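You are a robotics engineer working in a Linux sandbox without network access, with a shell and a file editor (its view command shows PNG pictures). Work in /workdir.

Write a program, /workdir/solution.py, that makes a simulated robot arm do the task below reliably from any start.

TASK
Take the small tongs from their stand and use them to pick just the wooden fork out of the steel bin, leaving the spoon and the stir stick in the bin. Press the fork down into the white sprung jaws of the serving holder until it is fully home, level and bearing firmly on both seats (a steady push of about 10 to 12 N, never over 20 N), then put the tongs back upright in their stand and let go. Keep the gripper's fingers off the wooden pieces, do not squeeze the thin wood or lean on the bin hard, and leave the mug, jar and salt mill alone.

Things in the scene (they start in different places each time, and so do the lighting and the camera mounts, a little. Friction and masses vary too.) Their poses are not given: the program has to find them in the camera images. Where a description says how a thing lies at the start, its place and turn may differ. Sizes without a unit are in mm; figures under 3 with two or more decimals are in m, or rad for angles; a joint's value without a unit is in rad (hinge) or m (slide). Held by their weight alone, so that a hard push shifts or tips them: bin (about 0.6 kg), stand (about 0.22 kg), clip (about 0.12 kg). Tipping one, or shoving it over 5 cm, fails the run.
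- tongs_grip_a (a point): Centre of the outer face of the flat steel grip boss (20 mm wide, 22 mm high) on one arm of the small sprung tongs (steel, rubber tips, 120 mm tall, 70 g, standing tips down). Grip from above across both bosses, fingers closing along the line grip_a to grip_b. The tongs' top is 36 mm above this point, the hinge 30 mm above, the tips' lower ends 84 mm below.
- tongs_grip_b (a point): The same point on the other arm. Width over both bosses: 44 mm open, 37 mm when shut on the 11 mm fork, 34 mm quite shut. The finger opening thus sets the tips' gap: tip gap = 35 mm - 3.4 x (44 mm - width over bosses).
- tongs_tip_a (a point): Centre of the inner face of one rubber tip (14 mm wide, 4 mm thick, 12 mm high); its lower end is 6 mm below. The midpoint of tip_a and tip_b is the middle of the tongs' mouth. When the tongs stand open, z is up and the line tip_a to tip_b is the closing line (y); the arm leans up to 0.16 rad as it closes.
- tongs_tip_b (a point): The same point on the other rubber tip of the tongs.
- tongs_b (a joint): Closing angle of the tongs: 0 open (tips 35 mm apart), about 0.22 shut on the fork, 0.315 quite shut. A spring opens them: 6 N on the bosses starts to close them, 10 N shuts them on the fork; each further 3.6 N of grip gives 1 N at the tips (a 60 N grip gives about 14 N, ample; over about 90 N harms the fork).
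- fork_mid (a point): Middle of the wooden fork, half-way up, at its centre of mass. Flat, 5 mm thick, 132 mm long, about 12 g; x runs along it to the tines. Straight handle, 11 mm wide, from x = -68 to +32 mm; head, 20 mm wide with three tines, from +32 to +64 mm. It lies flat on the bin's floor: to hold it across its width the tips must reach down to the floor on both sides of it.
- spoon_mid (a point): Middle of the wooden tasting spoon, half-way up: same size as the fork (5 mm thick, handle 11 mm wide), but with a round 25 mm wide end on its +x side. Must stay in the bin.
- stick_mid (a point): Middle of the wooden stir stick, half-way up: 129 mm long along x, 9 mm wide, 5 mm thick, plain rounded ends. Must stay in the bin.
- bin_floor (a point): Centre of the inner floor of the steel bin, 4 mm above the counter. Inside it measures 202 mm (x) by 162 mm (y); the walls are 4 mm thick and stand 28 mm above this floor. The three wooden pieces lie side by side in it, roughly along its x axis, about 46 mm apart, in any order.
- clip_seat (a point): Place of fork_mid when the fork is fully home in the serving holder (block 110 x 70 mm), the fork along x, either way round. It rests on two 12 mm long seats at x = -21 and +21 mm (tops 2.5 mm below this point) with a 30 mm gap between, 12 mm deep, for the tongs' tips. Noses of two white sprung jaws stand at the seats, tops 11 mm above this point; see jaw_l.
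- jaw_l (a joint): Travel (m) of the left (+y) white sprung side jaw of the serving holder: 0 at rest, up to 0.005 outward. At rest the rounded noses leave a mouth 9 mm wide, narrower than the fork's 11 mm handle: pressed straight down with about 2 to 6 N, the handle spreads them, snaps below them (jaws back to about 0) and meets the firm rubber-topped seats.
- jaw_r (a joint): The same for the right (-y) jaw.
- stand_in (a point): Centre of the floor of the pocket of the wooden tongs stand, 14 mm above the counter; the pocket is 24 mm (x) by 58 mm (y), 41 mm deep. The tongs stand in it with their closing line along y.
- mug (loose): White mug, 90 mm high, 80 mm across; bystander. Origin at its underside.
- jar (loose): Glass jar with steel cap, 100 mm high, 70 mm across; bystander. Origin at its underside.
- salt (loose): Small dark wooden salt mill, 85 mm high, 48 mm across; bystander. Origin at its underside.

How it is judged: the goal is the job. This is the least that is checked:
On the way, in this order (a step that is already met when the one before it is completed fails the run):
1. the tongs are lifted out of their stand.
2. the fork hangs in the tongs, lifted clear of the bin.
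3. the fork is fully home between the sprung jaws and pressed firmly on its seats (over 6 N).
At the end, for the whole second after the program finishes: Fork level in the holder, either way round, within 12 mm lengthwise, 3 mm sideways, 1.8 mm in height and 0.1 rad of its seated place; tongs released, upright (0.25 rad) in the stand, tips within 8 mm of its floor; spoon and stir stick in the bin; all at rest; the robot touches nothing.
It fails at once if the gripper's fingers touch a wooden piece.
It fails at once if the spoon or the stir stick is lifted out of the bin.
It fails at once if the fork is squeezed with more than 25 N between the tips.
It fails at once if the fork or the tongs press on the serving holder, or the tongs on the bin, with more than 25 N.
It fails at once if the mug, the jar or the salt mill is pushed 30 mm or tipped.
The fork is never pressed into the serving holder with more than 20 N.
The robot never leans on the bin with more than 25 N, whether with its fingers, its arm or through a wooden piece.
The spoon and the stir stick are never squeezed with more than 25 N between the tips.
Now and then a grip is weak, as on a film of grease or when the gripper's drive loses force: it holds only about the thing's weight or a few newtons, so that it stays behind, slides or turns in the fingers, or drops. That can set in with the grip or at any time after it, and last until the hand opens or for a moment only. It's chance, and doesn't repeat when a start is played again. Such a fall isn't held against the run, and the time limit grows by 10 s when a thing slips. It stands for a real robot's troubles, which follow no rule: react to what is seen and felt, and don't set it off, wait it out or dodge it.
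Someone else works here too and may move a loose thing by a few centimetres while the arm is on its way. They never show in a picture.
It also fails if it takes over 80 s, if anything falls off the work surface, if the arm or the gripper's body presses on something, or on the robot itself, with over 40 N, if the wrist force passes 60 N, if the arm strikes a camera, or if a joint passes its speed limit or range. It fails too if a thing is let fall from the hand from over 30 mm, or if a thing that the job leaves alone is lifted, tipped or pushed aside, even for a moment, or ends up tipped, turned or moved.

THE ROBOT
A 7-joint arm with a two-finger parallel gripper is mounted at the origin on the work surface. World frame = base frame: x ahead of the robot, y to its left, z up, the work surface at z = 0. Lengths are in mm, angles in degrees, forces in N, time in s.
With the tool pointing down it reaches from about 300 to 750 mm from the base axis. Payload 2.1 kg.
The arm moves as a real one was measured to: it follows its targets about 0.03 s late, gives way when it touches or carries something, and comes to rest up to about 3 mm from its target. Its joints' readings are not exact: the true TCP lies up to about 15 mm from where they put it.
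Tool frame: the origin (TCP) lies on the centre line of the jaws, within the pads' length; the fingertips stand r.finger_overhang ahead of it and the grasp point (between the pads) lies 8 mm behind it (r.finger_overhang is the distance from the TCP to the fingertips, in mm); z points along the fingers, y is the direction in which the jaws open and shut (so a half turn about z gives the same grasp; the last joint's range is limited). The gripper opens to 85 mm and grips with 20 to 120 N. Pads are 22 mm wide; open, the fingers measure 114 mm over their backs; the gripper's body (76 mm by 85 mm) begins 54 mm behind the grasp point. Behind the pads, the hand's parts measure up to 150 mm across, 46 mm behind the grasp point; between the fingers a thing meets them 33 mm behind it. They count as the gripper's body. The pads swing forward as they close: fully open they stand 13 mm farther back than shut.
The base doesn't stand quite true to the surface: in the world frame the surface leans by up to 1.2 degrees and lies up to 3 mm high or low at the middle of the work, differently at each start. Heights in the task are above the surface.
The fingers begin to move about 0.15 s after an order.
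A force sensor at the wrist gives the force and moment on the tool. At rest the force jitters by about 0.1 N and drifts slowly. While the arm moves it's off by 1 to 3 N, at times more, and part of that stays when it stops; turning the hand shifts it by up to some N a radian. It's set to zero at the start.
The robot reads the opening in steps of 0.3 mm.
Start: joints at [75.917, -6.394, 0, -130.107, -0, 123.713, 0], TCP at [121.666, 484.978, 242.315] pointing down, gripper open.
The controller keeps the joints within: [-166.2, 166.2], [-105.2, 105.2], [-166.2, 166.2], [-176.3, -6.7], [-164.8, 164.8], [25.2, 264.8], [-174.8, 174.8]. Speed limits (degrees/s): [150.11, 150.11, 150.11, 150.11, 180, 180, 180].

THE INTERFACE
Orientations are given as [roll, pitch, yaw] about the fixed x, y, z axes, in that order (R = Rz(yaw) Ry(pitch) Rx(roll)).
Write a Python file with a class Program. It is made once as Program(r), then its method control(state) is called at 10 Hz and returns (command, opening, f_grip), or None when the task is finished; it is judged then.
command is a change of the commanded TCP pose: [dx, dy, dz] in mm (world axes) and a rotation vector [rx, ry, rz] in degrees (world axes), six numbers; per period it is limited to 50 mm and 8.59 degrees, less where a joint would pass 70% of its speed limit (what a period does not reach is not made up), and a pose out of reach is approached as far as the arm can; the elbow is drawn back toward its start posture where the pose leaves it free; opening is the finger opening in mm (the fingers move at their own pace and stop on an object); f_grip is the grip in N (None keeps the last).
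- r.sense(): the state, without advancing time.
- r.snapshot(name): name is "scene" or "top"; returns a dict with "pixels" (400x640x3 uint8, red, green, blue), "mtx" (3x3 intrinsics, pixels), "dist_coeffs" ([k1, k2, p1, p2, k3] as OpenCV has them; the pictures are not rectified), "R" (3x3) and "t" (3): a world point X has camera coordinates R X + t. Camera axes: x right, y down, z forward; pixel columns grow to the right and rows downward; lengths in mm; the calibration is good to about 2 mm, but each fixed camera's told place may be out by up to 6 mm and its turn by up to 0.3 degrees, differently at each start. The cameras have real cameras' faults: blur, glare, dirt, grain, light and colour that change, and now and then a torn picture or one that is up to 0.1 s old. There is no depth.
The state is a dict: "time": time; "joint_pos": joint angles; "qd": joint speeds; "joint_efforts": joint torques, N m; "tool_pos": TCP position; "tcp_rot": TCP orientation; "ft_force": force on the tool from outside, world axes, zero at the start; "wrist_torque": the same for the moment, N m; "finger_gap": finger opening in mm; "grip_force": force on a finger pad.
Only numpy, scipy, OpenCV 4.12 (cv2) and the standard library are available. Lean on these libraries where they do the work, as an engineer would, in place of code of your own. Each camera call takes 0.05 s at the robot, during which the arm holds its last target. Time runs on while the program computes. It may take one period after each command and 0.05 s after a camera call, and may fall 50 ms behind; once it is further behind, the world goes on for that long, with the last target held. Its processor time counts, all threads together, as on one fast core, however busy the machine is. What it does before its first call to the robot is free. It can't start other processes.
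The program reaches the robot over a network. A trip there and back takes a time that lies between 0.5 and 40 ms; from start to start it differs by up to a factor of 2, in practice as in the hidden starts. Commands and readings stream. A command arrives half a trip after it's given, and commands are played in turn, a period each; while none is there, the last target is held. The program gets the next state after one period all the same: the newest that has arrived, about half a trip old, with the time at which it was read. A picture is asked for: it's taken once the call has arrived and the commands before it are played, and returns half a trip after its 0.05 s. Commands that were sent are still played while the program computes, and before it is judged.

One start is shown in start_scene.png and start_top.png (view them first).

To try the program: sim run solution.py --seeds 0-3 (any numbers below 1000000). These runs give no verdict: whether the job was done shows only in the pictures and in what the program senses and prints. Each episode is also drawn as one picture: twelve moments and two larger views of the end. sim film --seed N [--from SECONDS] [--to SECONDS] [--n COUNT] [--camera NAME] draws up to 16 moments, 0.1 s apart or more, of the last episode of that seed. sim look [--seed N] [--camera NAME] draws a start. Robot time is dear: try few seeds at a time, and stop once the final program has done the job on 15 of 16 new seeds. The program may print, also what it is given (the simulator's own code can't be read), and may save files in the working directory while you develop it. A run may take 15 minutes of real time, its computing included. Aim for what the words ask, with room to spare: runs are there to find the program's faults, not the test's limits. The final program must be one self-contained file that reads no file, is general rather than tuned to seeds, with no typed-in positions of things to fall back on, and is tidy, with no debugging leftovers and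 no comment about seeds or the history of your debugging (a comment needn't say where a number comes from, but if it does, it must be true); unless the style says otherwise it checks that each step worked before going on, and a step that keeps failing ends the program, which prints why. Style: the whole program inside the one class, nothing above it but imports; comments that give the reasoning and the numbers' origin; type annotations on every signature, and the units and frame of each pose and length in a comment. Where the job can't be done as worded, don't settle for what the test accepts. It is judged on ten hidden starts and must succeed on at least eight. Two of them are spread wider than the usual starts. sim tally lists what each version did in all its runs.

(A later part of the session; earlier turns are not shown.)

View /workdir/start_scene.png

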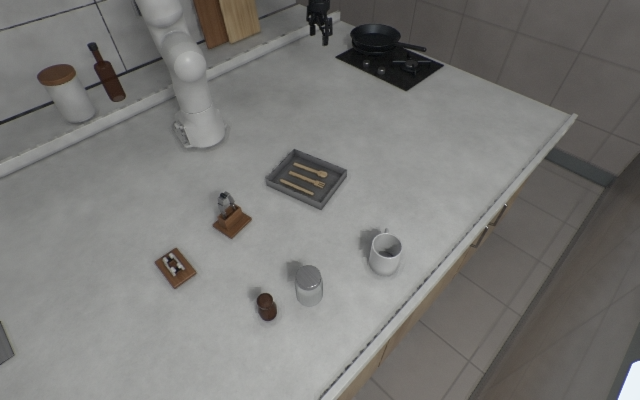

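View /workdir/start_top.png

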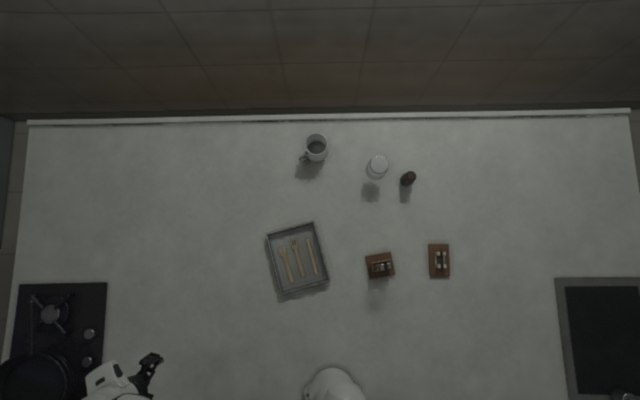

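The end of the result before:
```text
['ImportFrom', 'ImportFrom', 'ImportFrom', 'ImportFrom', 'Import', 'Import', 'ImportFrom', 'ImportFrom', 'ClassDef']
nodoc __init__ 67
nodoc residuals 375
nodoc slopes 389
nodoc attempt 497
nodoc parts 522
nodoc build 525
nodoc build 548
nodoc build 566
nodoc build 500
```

```bash
cd /workdir && time sim run solution.py --seeds 200-203 2>&1 | tee dev/final_a.txt
```

```text
seed 200: ran (49.87 s, 2.42 s of it while the program computed)
  peaks (forces smoothed over 0.04 s; joint_speed as a share of its limit): {'wrist_N': 10.42, 'joint_speed': 0.58}
  printed:
    Pressed with 10.9 N, 12.3 mm below the first touch on the noses.
    Done: the fork is seated and the tongs are back in their stand.
seed 201: ran (49.49 s, 2.14 s of it while the program computed)
  peaks (forces smoothed over 0.04 s; joint_speed as a share of its limit): {'wrist_N': 10.1, 'joint_speed': 0.48}
  printed:
    Pressed with 10.9 N, 9.9 mm below the first touch on the noses.
    Done: the fork is seated and the tongs are back in their stand.
seed 202: ran (51.53 s, 2.53 s of it while the program computed)
  peaks (forces smoothed over 0.04 s; joint_speed as a share of its limit): {'wrist_N': 10.14, 'joint_speed': 0.5}
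  printed:
    Pressed with 10.7 N, 9.6 mm below the first touch on the noses.
    Done: the fork is seated and the tongs are back in their stand.
seed 203: ran (50.01 s, 2.81 s of it while the program computed)
  peaks (forces smoothed over 0.04 s; joint_speed as a share of its limit): {'wrist_N': 10.23, 'joint_speed': 0.49}; upsets: ['clip was moved 23 mm at 27.9 s']
  printed:
    Pressed with 10.9 N, 11.3 mm below the first touch on the noses.
    Done: the fork is seated and the tongs are back in their stand.
seed 200 drawn, picture: /workdir/pics/film_118_200.png
seed 201 drawn, picture: /workdir/pics/film_118_201.png
seed 202 drawn, picture: /workdir/pics/film_118_202.png
seed 203 drawn, picture: /workdir/pics/film_118_203.png
4 run

real	1m25.305s
user	0m0.033s
sys	0m0.017s
```

View /workdir/pics/film_118_203.png

View /workdir/pics/film_118_202.png

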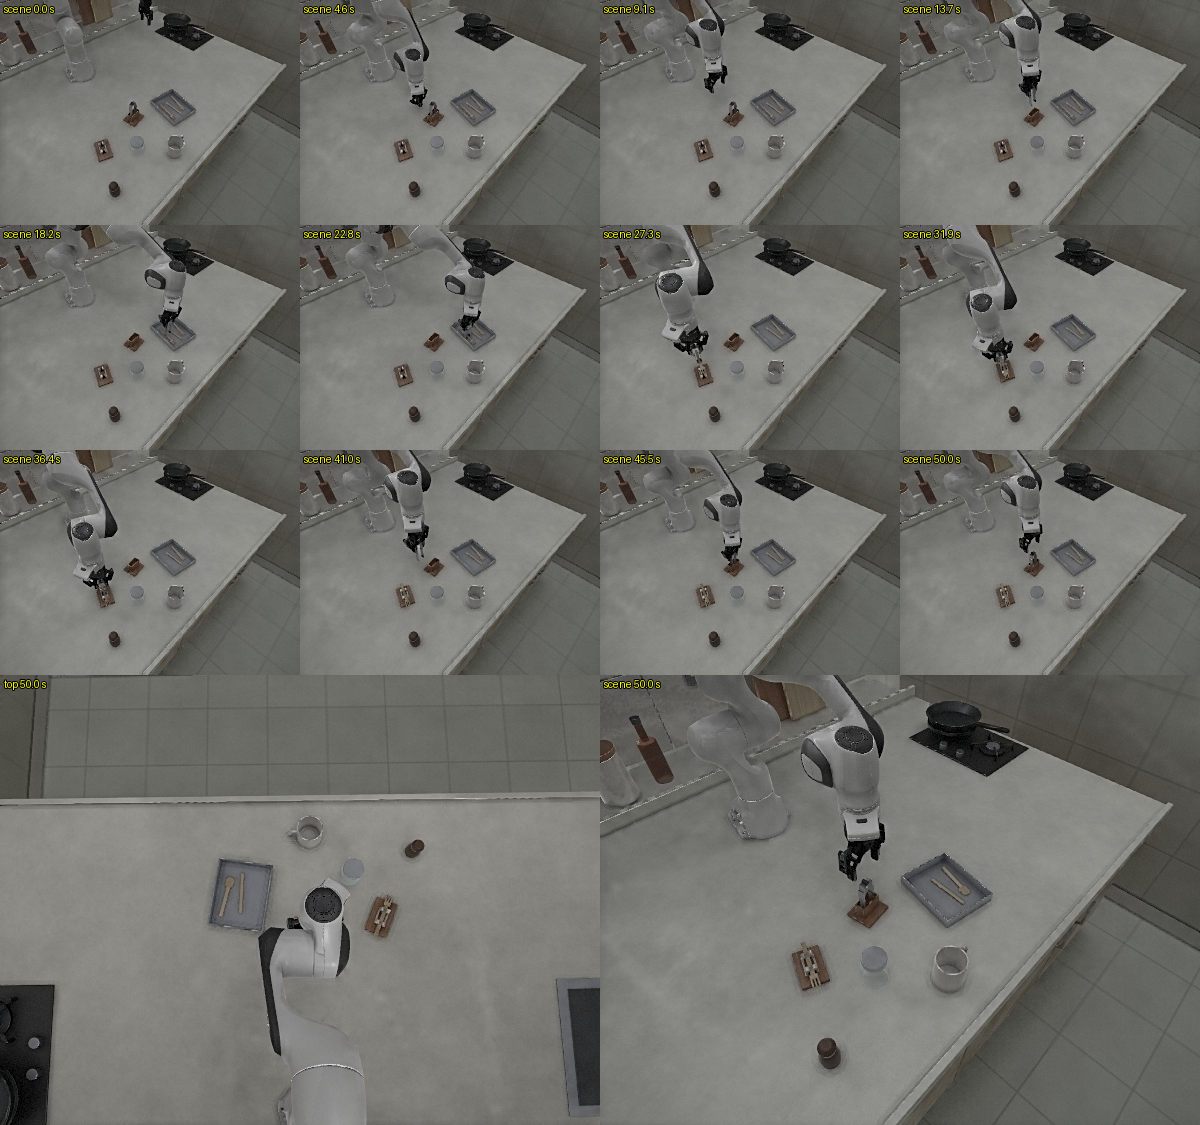

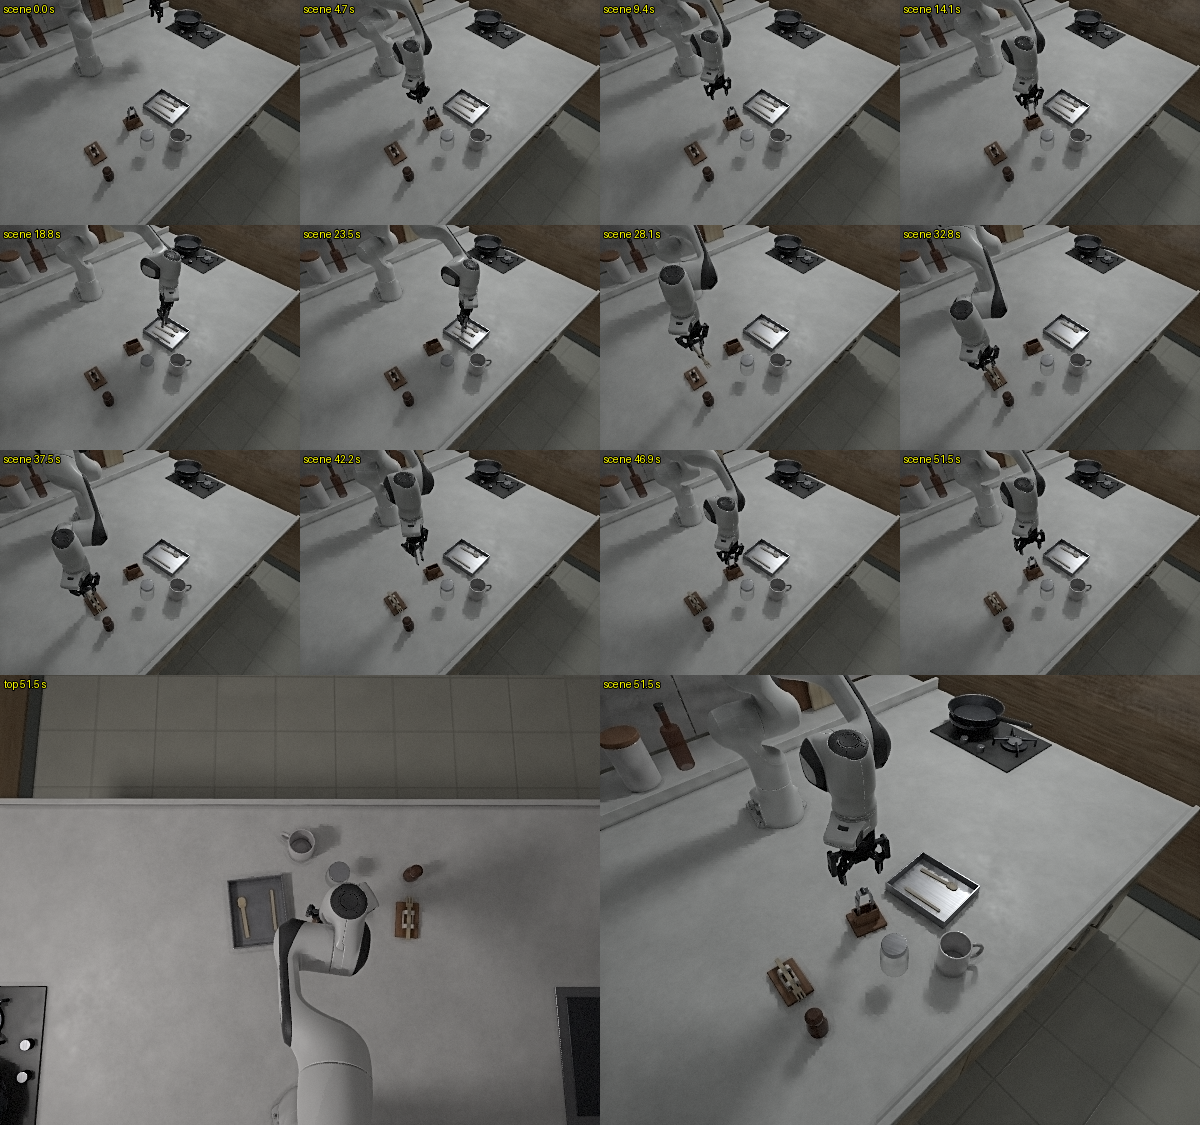

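```bash
cd /workdir && sim run solution.py --seeds 204-209 2>&1 | tee dev/final_b.txt
```

```text
seed 204: ran (50.28 s, 2.93 s of it while the program computed)
  peaks (forces smoothed over 0.04 s; joint_speed as a share of its limit): {'wrist_N': 10.4, 'joint_speed': 0.49}
  printed:
    Pressed with 10.9 N, 10.3 mm below the first touch on the noses.
    Done: the fork is seated and the tongs are back in their stand.
seed 205: ran (50.97 s, 3.62 s of it while the program computed)
  peaks (forces smoothed over 0.04 s; joint_speed as a share of its limit): {'wrist_N': 11.95, 'joint_speed': 0.56}; upsets: ['clip was moved 21 mm at 27.5 s']
  printed:
    Pressed with 10.9 N, 10.5 mm below the first touch on the noses.
    Done: the fork is seated and the tongs are back in their stand.
seed 206: ran (51.04 s, 2.93 s of it while the program computed)
  peaks (forces smoothed over 0.04 s; joint_speed as a share of its limit): {'wrist_N': 9.9, 'joint_speed': 0.48}; upsets: ['clip was moved 22 mm at 29.2 s']
  printed:
    Pressed with 10.8 N, 12.7 mm below the first touch on the noses.
    Done: the fork is seated and the tongs are back in their stand.
seed 207: ran (49.82 s, 2.6 s of it while the program computed)
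  peaks (forces smoothed over 0.04 s; joint_speed as a share of its limit): {'wrist_N': 11.58, 'joint_speed': 0.62}; upsets: ['clip was moved 16 mm at 4.7 s']
  printed:
    Pressed with 10.9 N, 10.9 mm below the first touch on the noses.
    Done: the fork is seated and the tongs are back in their stand.
seed 208: ran (50.1 s, 2.99 s of it while the program computed)
  peaks (forces smoothed over 0.04 s; joint_speed as a share of its limit): {'wrist_N': 10.4, 'joint_speed': 0.49}
  printed:
    Pressed with 10.9 N, 11.6 mm below the first touch on the noses.
    Done: the fork is seated and the tongs are back in their stand.
seed 209: ran (50.17 s, 2.6 s of it while the program computed)
  peaks (forces smoothed over 0.04 s; joint_speed as a share of its limit): {'wrist_N': 20.31, 'joint_speed': 0.6}
  printed:
    Pressed with 10.9 N, 12.0 mm below the first touch on the noses.
    Done: the fork is seated and the tongs are back in their stand.
seed 204 drawn, picture: /workdir/pics/film_124_204.png
seed 205 drawn, picture: /workdir/pics/film_124_205.png
seed 206 drawn, picture: /workdir/pics/film_124_206.png
seed 207 drawn, picture: /workdir/pics/film_124_207.png
seed 208 drawn, picture: /workdir/pics/film_124_208.png
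seed 209 drawn, picture: /workdir/pics/film_124_209.png
6 run
```

```bash
cd /workdir && { cat solution.py; cat <<'EOF'

_c = Program.control
def _log(self, state):
    f = state["ft_force"]
    if np.linalg.norm(f) > 6:
        print(f"t={state['time']:.1f} site={self.site} hold={self.holding} F={np.round(f,1)} tcp={np.round(state['tool_pos'],1)}")
    return _c(self, state)
Program.control = _log
EOF
} > dev/flog.py && sim run dev/flog.py --seeds 209 2>&1 | head -60
```

View /workdir/pics/film_124_209.png

```text
seed 209: ran (50.26 s, 2.69 s of it while the program computed)
  peaks (forces smoothed over 0.04 s; joint_speed as a share of its limit): {'wrist_N': 20.32, 'joint_speed': 0.6}
  printed:
    t=8.2 site=stand hold=False F=[-6.2  1.7 18.9] tcp=[295.  -61.7  20.4]
    t=8.3 site=stand hold=False F=[-6.5 -0.6 19.7] tcp=[295.  -61.7  20.4]
    t=8.4 site=stand hold=False F=[-3.3 -0.8  9.5] tcp=[295.  -61.7  20.5]
    t=36.1 site=holder hold=True F=[-0.4  0.4  6.1] tcp=[ 485.7 -233.2  119.1]
    t=36.2 site=holder hold=True F=[-0.5  0.6  7. ] tcp=[ 485.7 -233.2  119.1]
    t=36.3 site=holder hold=True F=[-0.7  0.6  7.6] tcp=[ 485.7 -233.2  119.1]
    t=36.4 site=holder hold=True F=[-0.7  0.7  8.2] tcp=[ 485.7 -233.2  119. ]
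    t=36.5 site=holder hold=True F=[-0.8  0.7  8.6] tcp=[ 485.8 -233.2  119. ]
    t=36.6 site=holder hold=True F=[-0.9  0.7  9.1] tcp=[ 485.8 -233.2  119. ]
    t=36.7 site=holder hold=True F=[-0.9  0.7  9.3] tcp=[ 485.8 -233.2  119. ]
    t=36.8 site=holder hold=True F=[-0.9  0.8  9.5] tcp=[ 485.8 -233.2  119. ]
    t=36.9 site=holder hold=True F=[-1.   0.8  9.6] tcp=[ 485.8 -233.2  119. ]
    t=37.0 site=holder hold=True F=[-1.   0.9  9.6] tcp=[ 485.8 -233.2  119. ]
    t=37.1 site=holder hold=True F=[-1.   0.9  9.8] tcp=[ 485.8 -233.2  119. ]
    t=37.2 site=holder hold=True F=[-1.   0.8  9.9] tcp=[ 485.8 -233.2  119. ]
    t=37.3 site=holder hold=True F=[-1.1  0.8 10. ] tcp=[ 485.8 -233.2  119. ]
    t=37.4 site=holder hold=True F=[-1.1  0.8  9.9] tcp=[ 485.8 -233.2  119. ]
    Pressed with 10.8 N, 11.3 mm below the first touch on the noses.
    t=37.5 site=holder hold=True F=[-1.1  0.8  9.9] tcp=[ 485.8 -233.2  119. ]
    t=37.6 site=holder hold=True F=[-1.2  0.9  7.5] tcp=[ 485.9 -233.3  119.1]
    Done: the fork is seated and the tongs are back in their stand.
seed 209 drawn, picture: /workdir/pics/film_125_209.png
1 run
```

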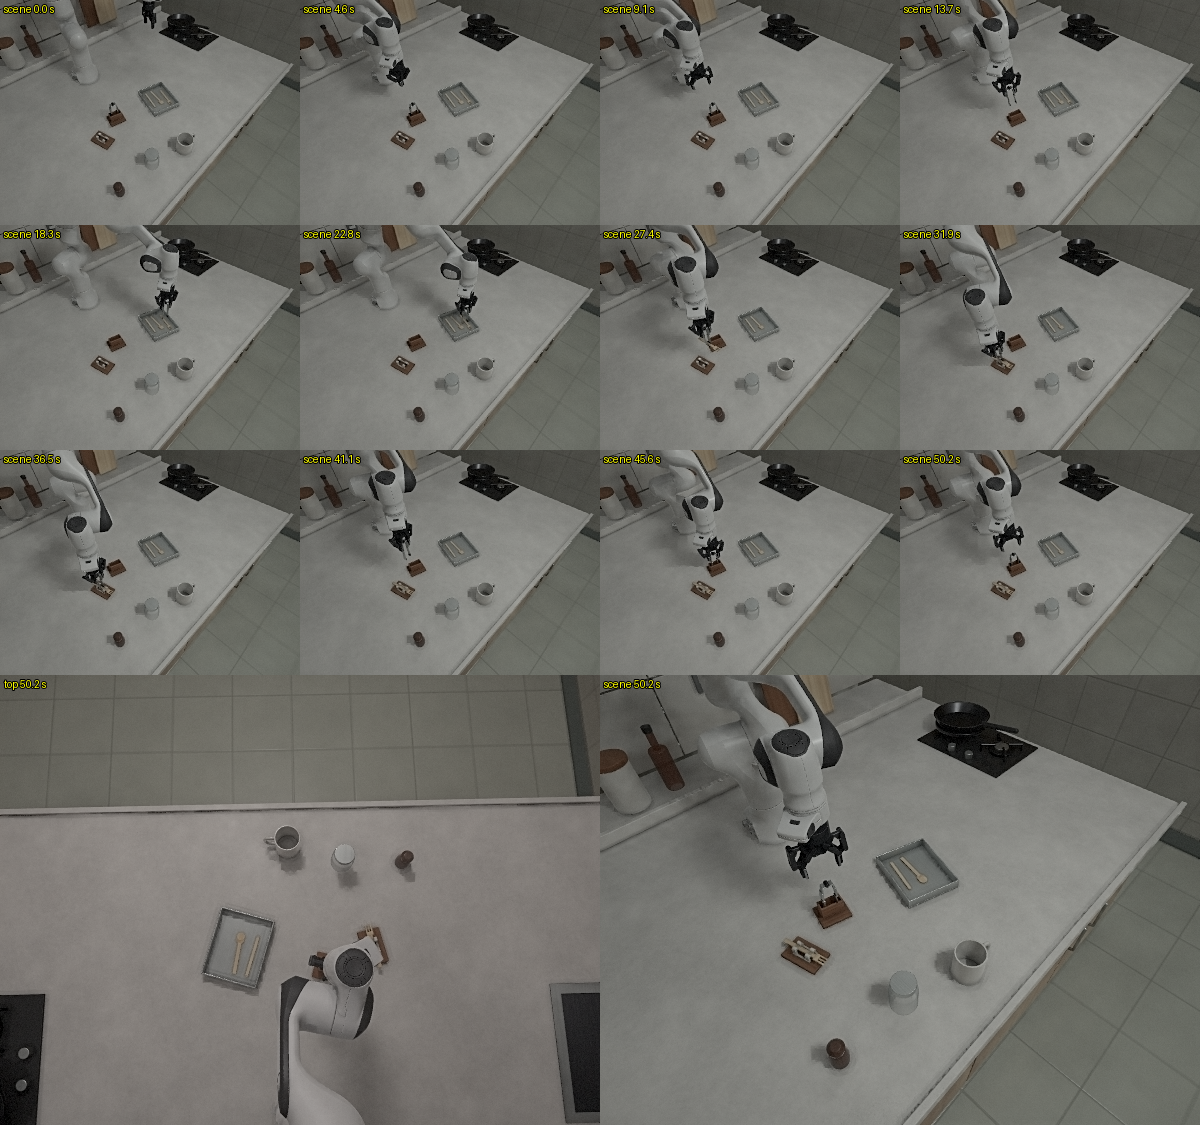

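```bash
cd /workdir && sim run solution.py --seeds 210-215 2>&1 | tee dev/final_c.txt
```

```text
seed 210: ran (49.0 s, 2.09 s of it while the program computed)
  peaks (forces smoothed over 0.04 s; joint_speed as a share of its limit): {'wrist_N': 10.11, 'joint_speed': 0.48}; upsets: ['clip was moved 23 mm at 11.5 s']
  printed:
    Pressed with 10.9 N, 13.2 mm below the first touch on the noses.
    Done: the fork is seated and the tongs are back in their stand.
seed 211: ran (51.78 s, 3.38 s of it while the program computed)
  peaks (forces smoothed over 0.04 s; joint_speed as a share of its limit): {'wrist_N': 9.98, 'joint_speed': 0.57}; upsets: ['clip was moved 22 mm at 28.8 s']
  printed:
    Pressed with 10.8 N, 11.0 mm below the first touch on the noses.
    Done: the fork is seated and the tongs are back in their stand.
seed 212: ran (49.18 s, 2.65 s of it while the program computed)
  peaks (forces smoothed over 0.04 s; joint_speed as a share of its limit): {'wrist_N': 10.2, 'joint_speed': 0.63}
  printed:
    Pressed with 11.0 N, 10.9 mm below the first touch on the noses.
    Done: the fork is seated and the tongs are back in their stand.
seed 213: ran (50.88 s, 3.32 s of it while the program computed)
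  peaks (forces smoothed over 0.04 s; joint_speed as a share of its limit): {'wrist_N': 10.42, 'joint_speed': 0.51}
  printed:
    Pressed with 10.8 N, 12.1 mm below the first touch on the noses.
    Done: the fork is seated and the tongs are back in their stand.
seed 214: ran (50.28 s, 2.33 s of it while the program computed)
  peaks (forces smoothed over 0.04 s; joint_speed as a share of its limit): {'wrist_N': 10.28, 'joint_speed': 0.48}; upsets: ['clip was moved 24 mm at 26.4 s']
  printed:
    Pressed with 10.9 N, 13.6 mm below the first touch on the noses.
    Done: the fork is seated and the tongs are back in their stand.
seed 215: ran (48.78 s, 2.9 s of it while the program computed)
  peaks (forces smoothed over 0.04 s; joint_speed as a share of its limit): {'wrist_N': 10.18, 'joint_speed': 0.48}; upsets: ['clip was moved 25 mm at 4.1 s']
  printed:
    Pressed with 11.0 N, 11.6 mm below the first touch on the noses.
    Done: the fork is seated and the tongs are back in their stand.
seed 210 drawn, picture: /workdir/pics/film_131_210.png
seed 211 drawn, picture: /workdir/pics/film_131_211.png
seed 212 drawn, picture: /workdir/pics/film_131_212.png
seed 213 drawn, picture: /workdir/pics/film_131_213.png
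seed 214 drawn, picture: /workdir/pics/film_131_214.png
seed 215 drawn, picture: /workdir/pics/film_131_215.png
6 run
```

```bash
cd /workdir && python3 - <<'EOF'
import cv2, numpy as np
fs=[f'pics/film_118_{s}.png' for s in range(200,204)]+[f'pics/film_124_{s}.png' for s in range(204,210)]+[f'pics/film_131_{s}.png' for s in range(210,216)]
t=[]
for f in fs:
    im=cv2.imread(f)[820:1060,730:1030]
    im=cv2.resize(im,None,fx=2,fy=2,interpolation=cv2.INTER_CUBIC)
    im=cv2.convertScaleAbs(im,alpha=150/np.median(im))
    cv2.putText(im,f[-7:-4],(5,25),0,.9,(0,255,255),2); t.append(im)
for k,(a,b) in enumerate(((0,6),(6,12),(12,16))):
    u=t[a:b]; n=3 if len(u)==6 else 2
    cv2.imwrite(f'dev/end{k}.png',np.vstack([np.hstack(u[:n]),np.hstack(u[n:])]))
EOF
sim tally | tail -5; grep -n -i -E "seed|debug|note\(|open\(" solution.py; wc -l solution.py
```

View /workdir/dev/end0.png

View /workdir/dev/end1.png

View /workdir/dev/end2.png

```text
version 21, dev/f_slide.py: 1 runs, on seeds 42; peak wrist force 10 N, highest fall 23 mm
version 22, dev/f_carry.py: 2 runs, on seeds 31,43; peak wrist force 16 N, highest fall 106 mm
version 23, dev/f_lift.py: 1 runs, on seeds 44; peak wrist force 10 N, highest fall 61 mm
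version 24, solution.py as it stands: 16 runs, on seeds 200-215; peak wrist force 20 N, highest fall 3 mm
version 25, dev/flog.py: 1 runs, on seeds 209; peak wrist force 20 N, highest fall 2 mm
1028 solution.py
```

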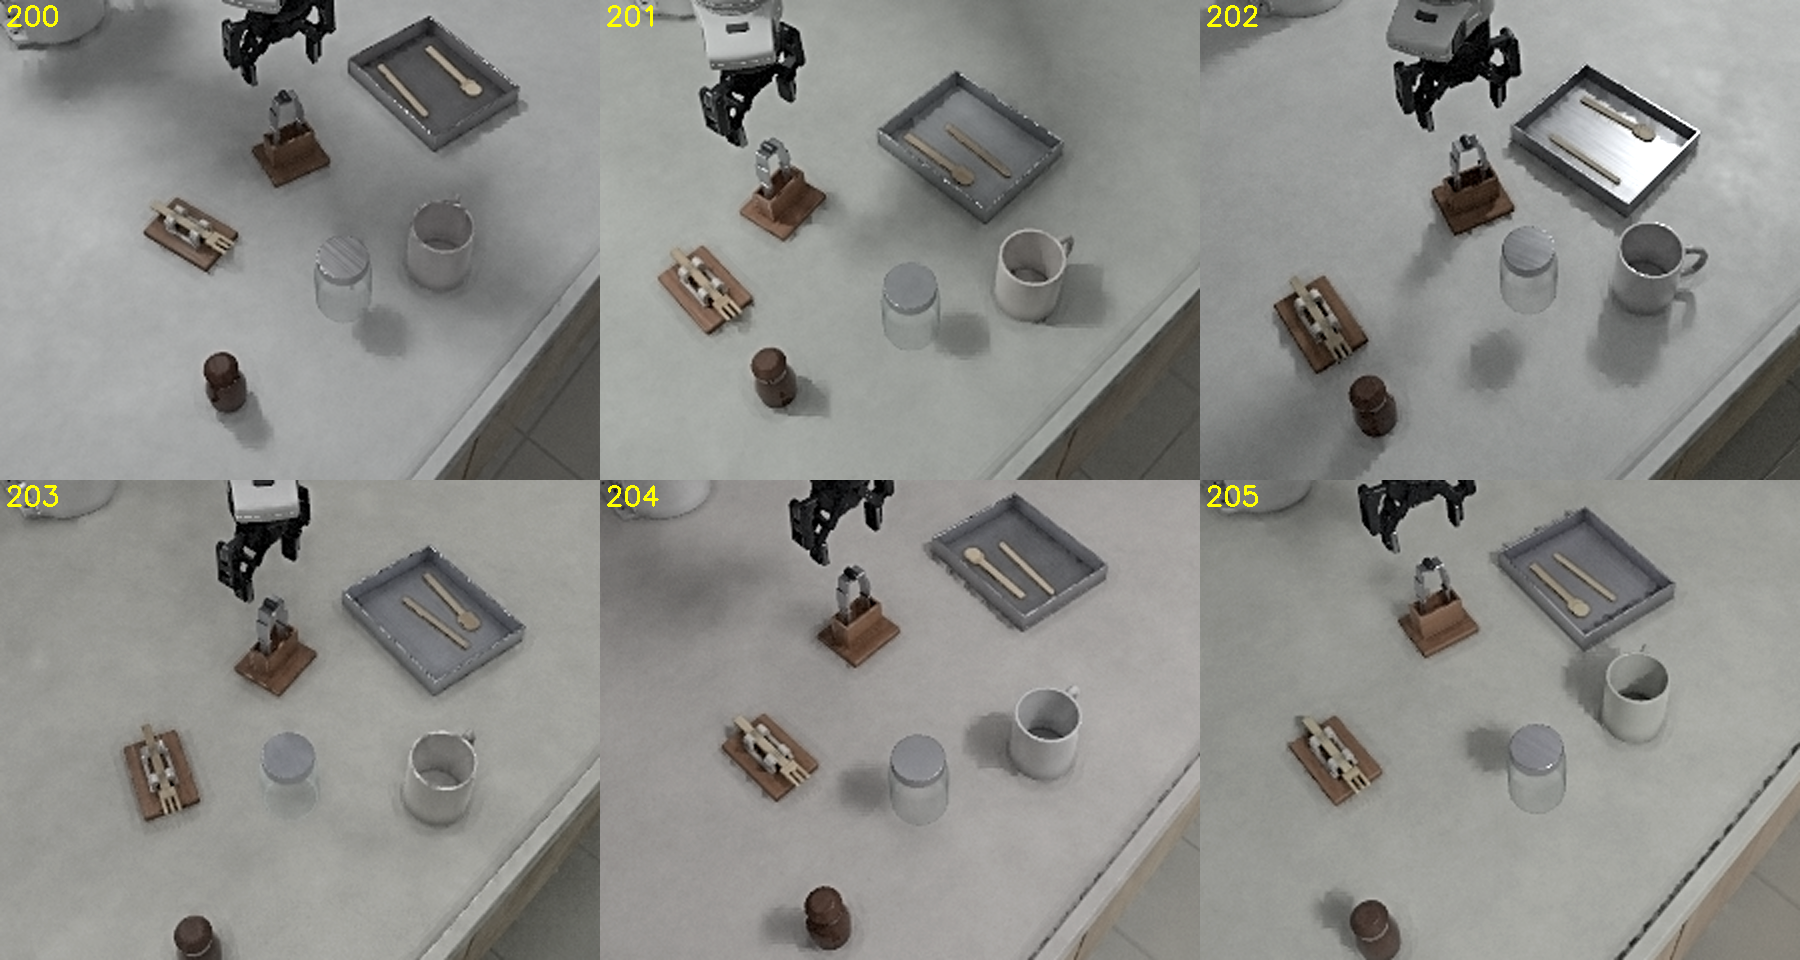

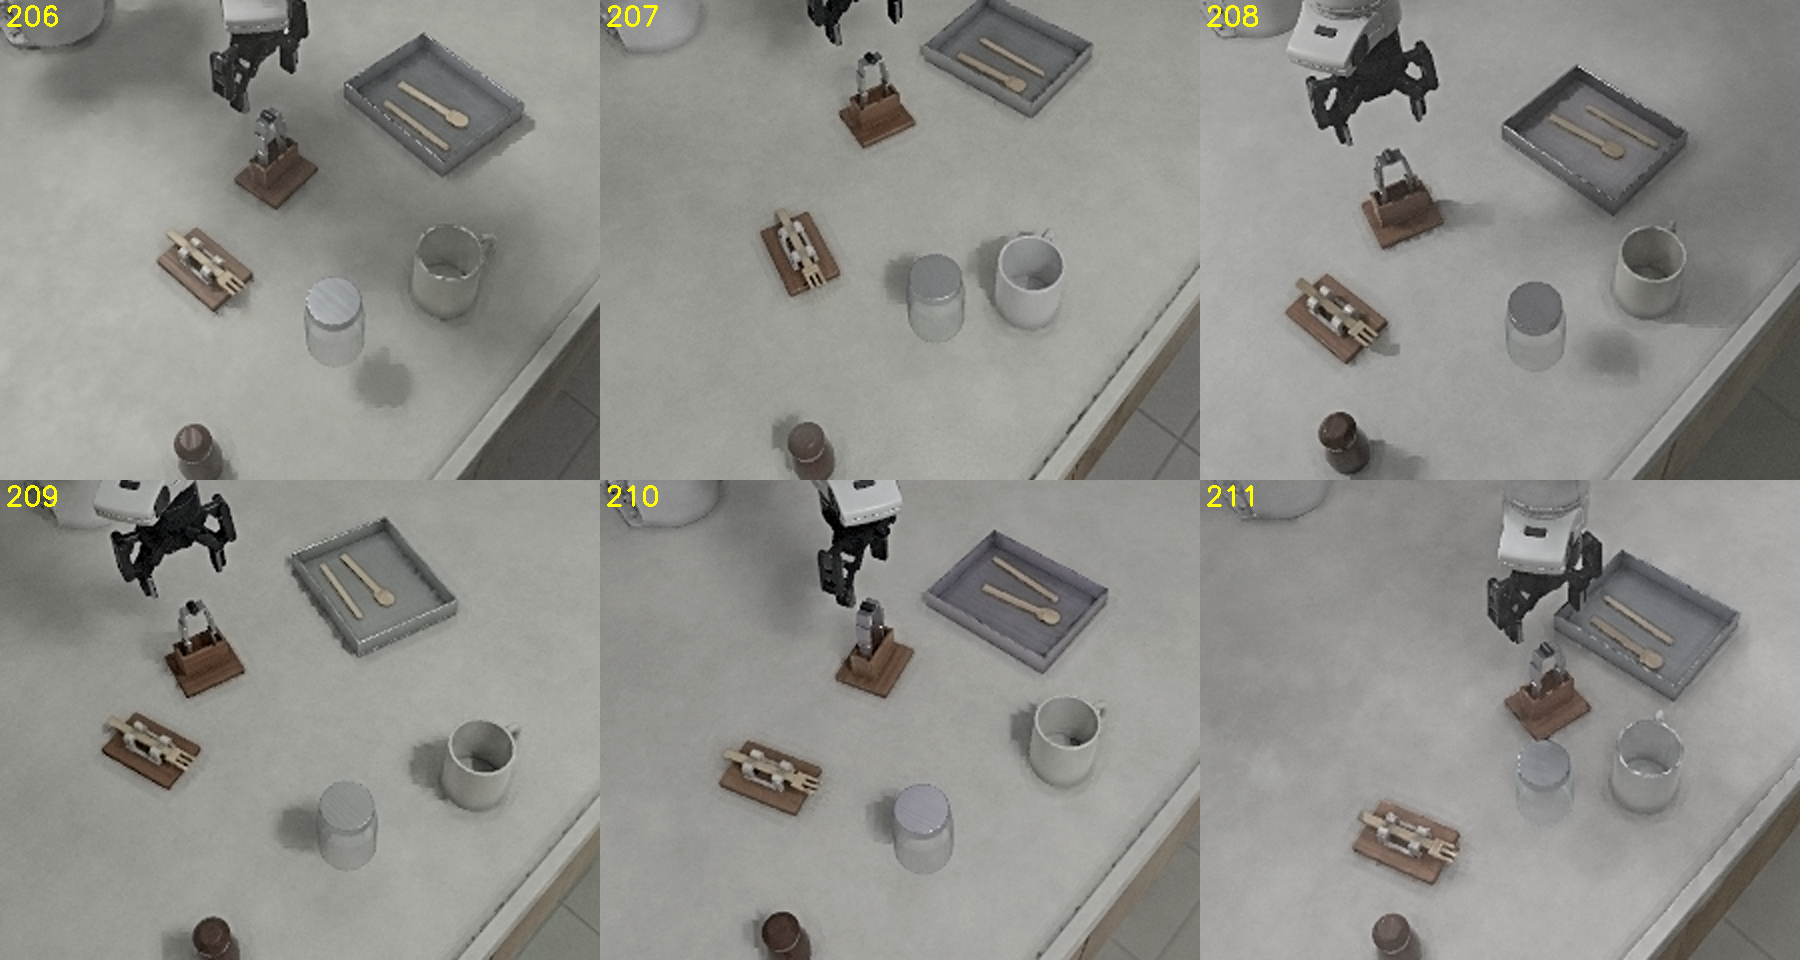

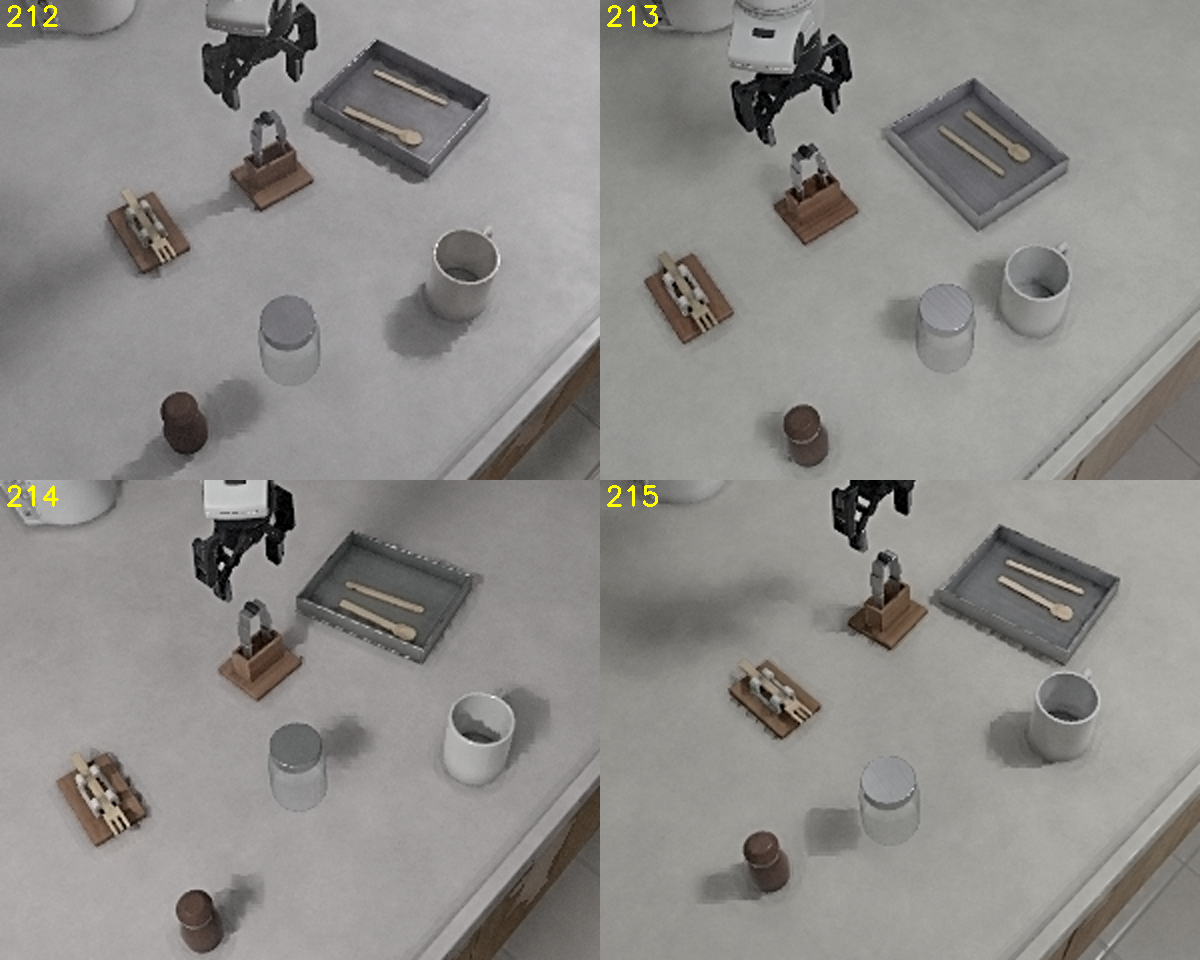

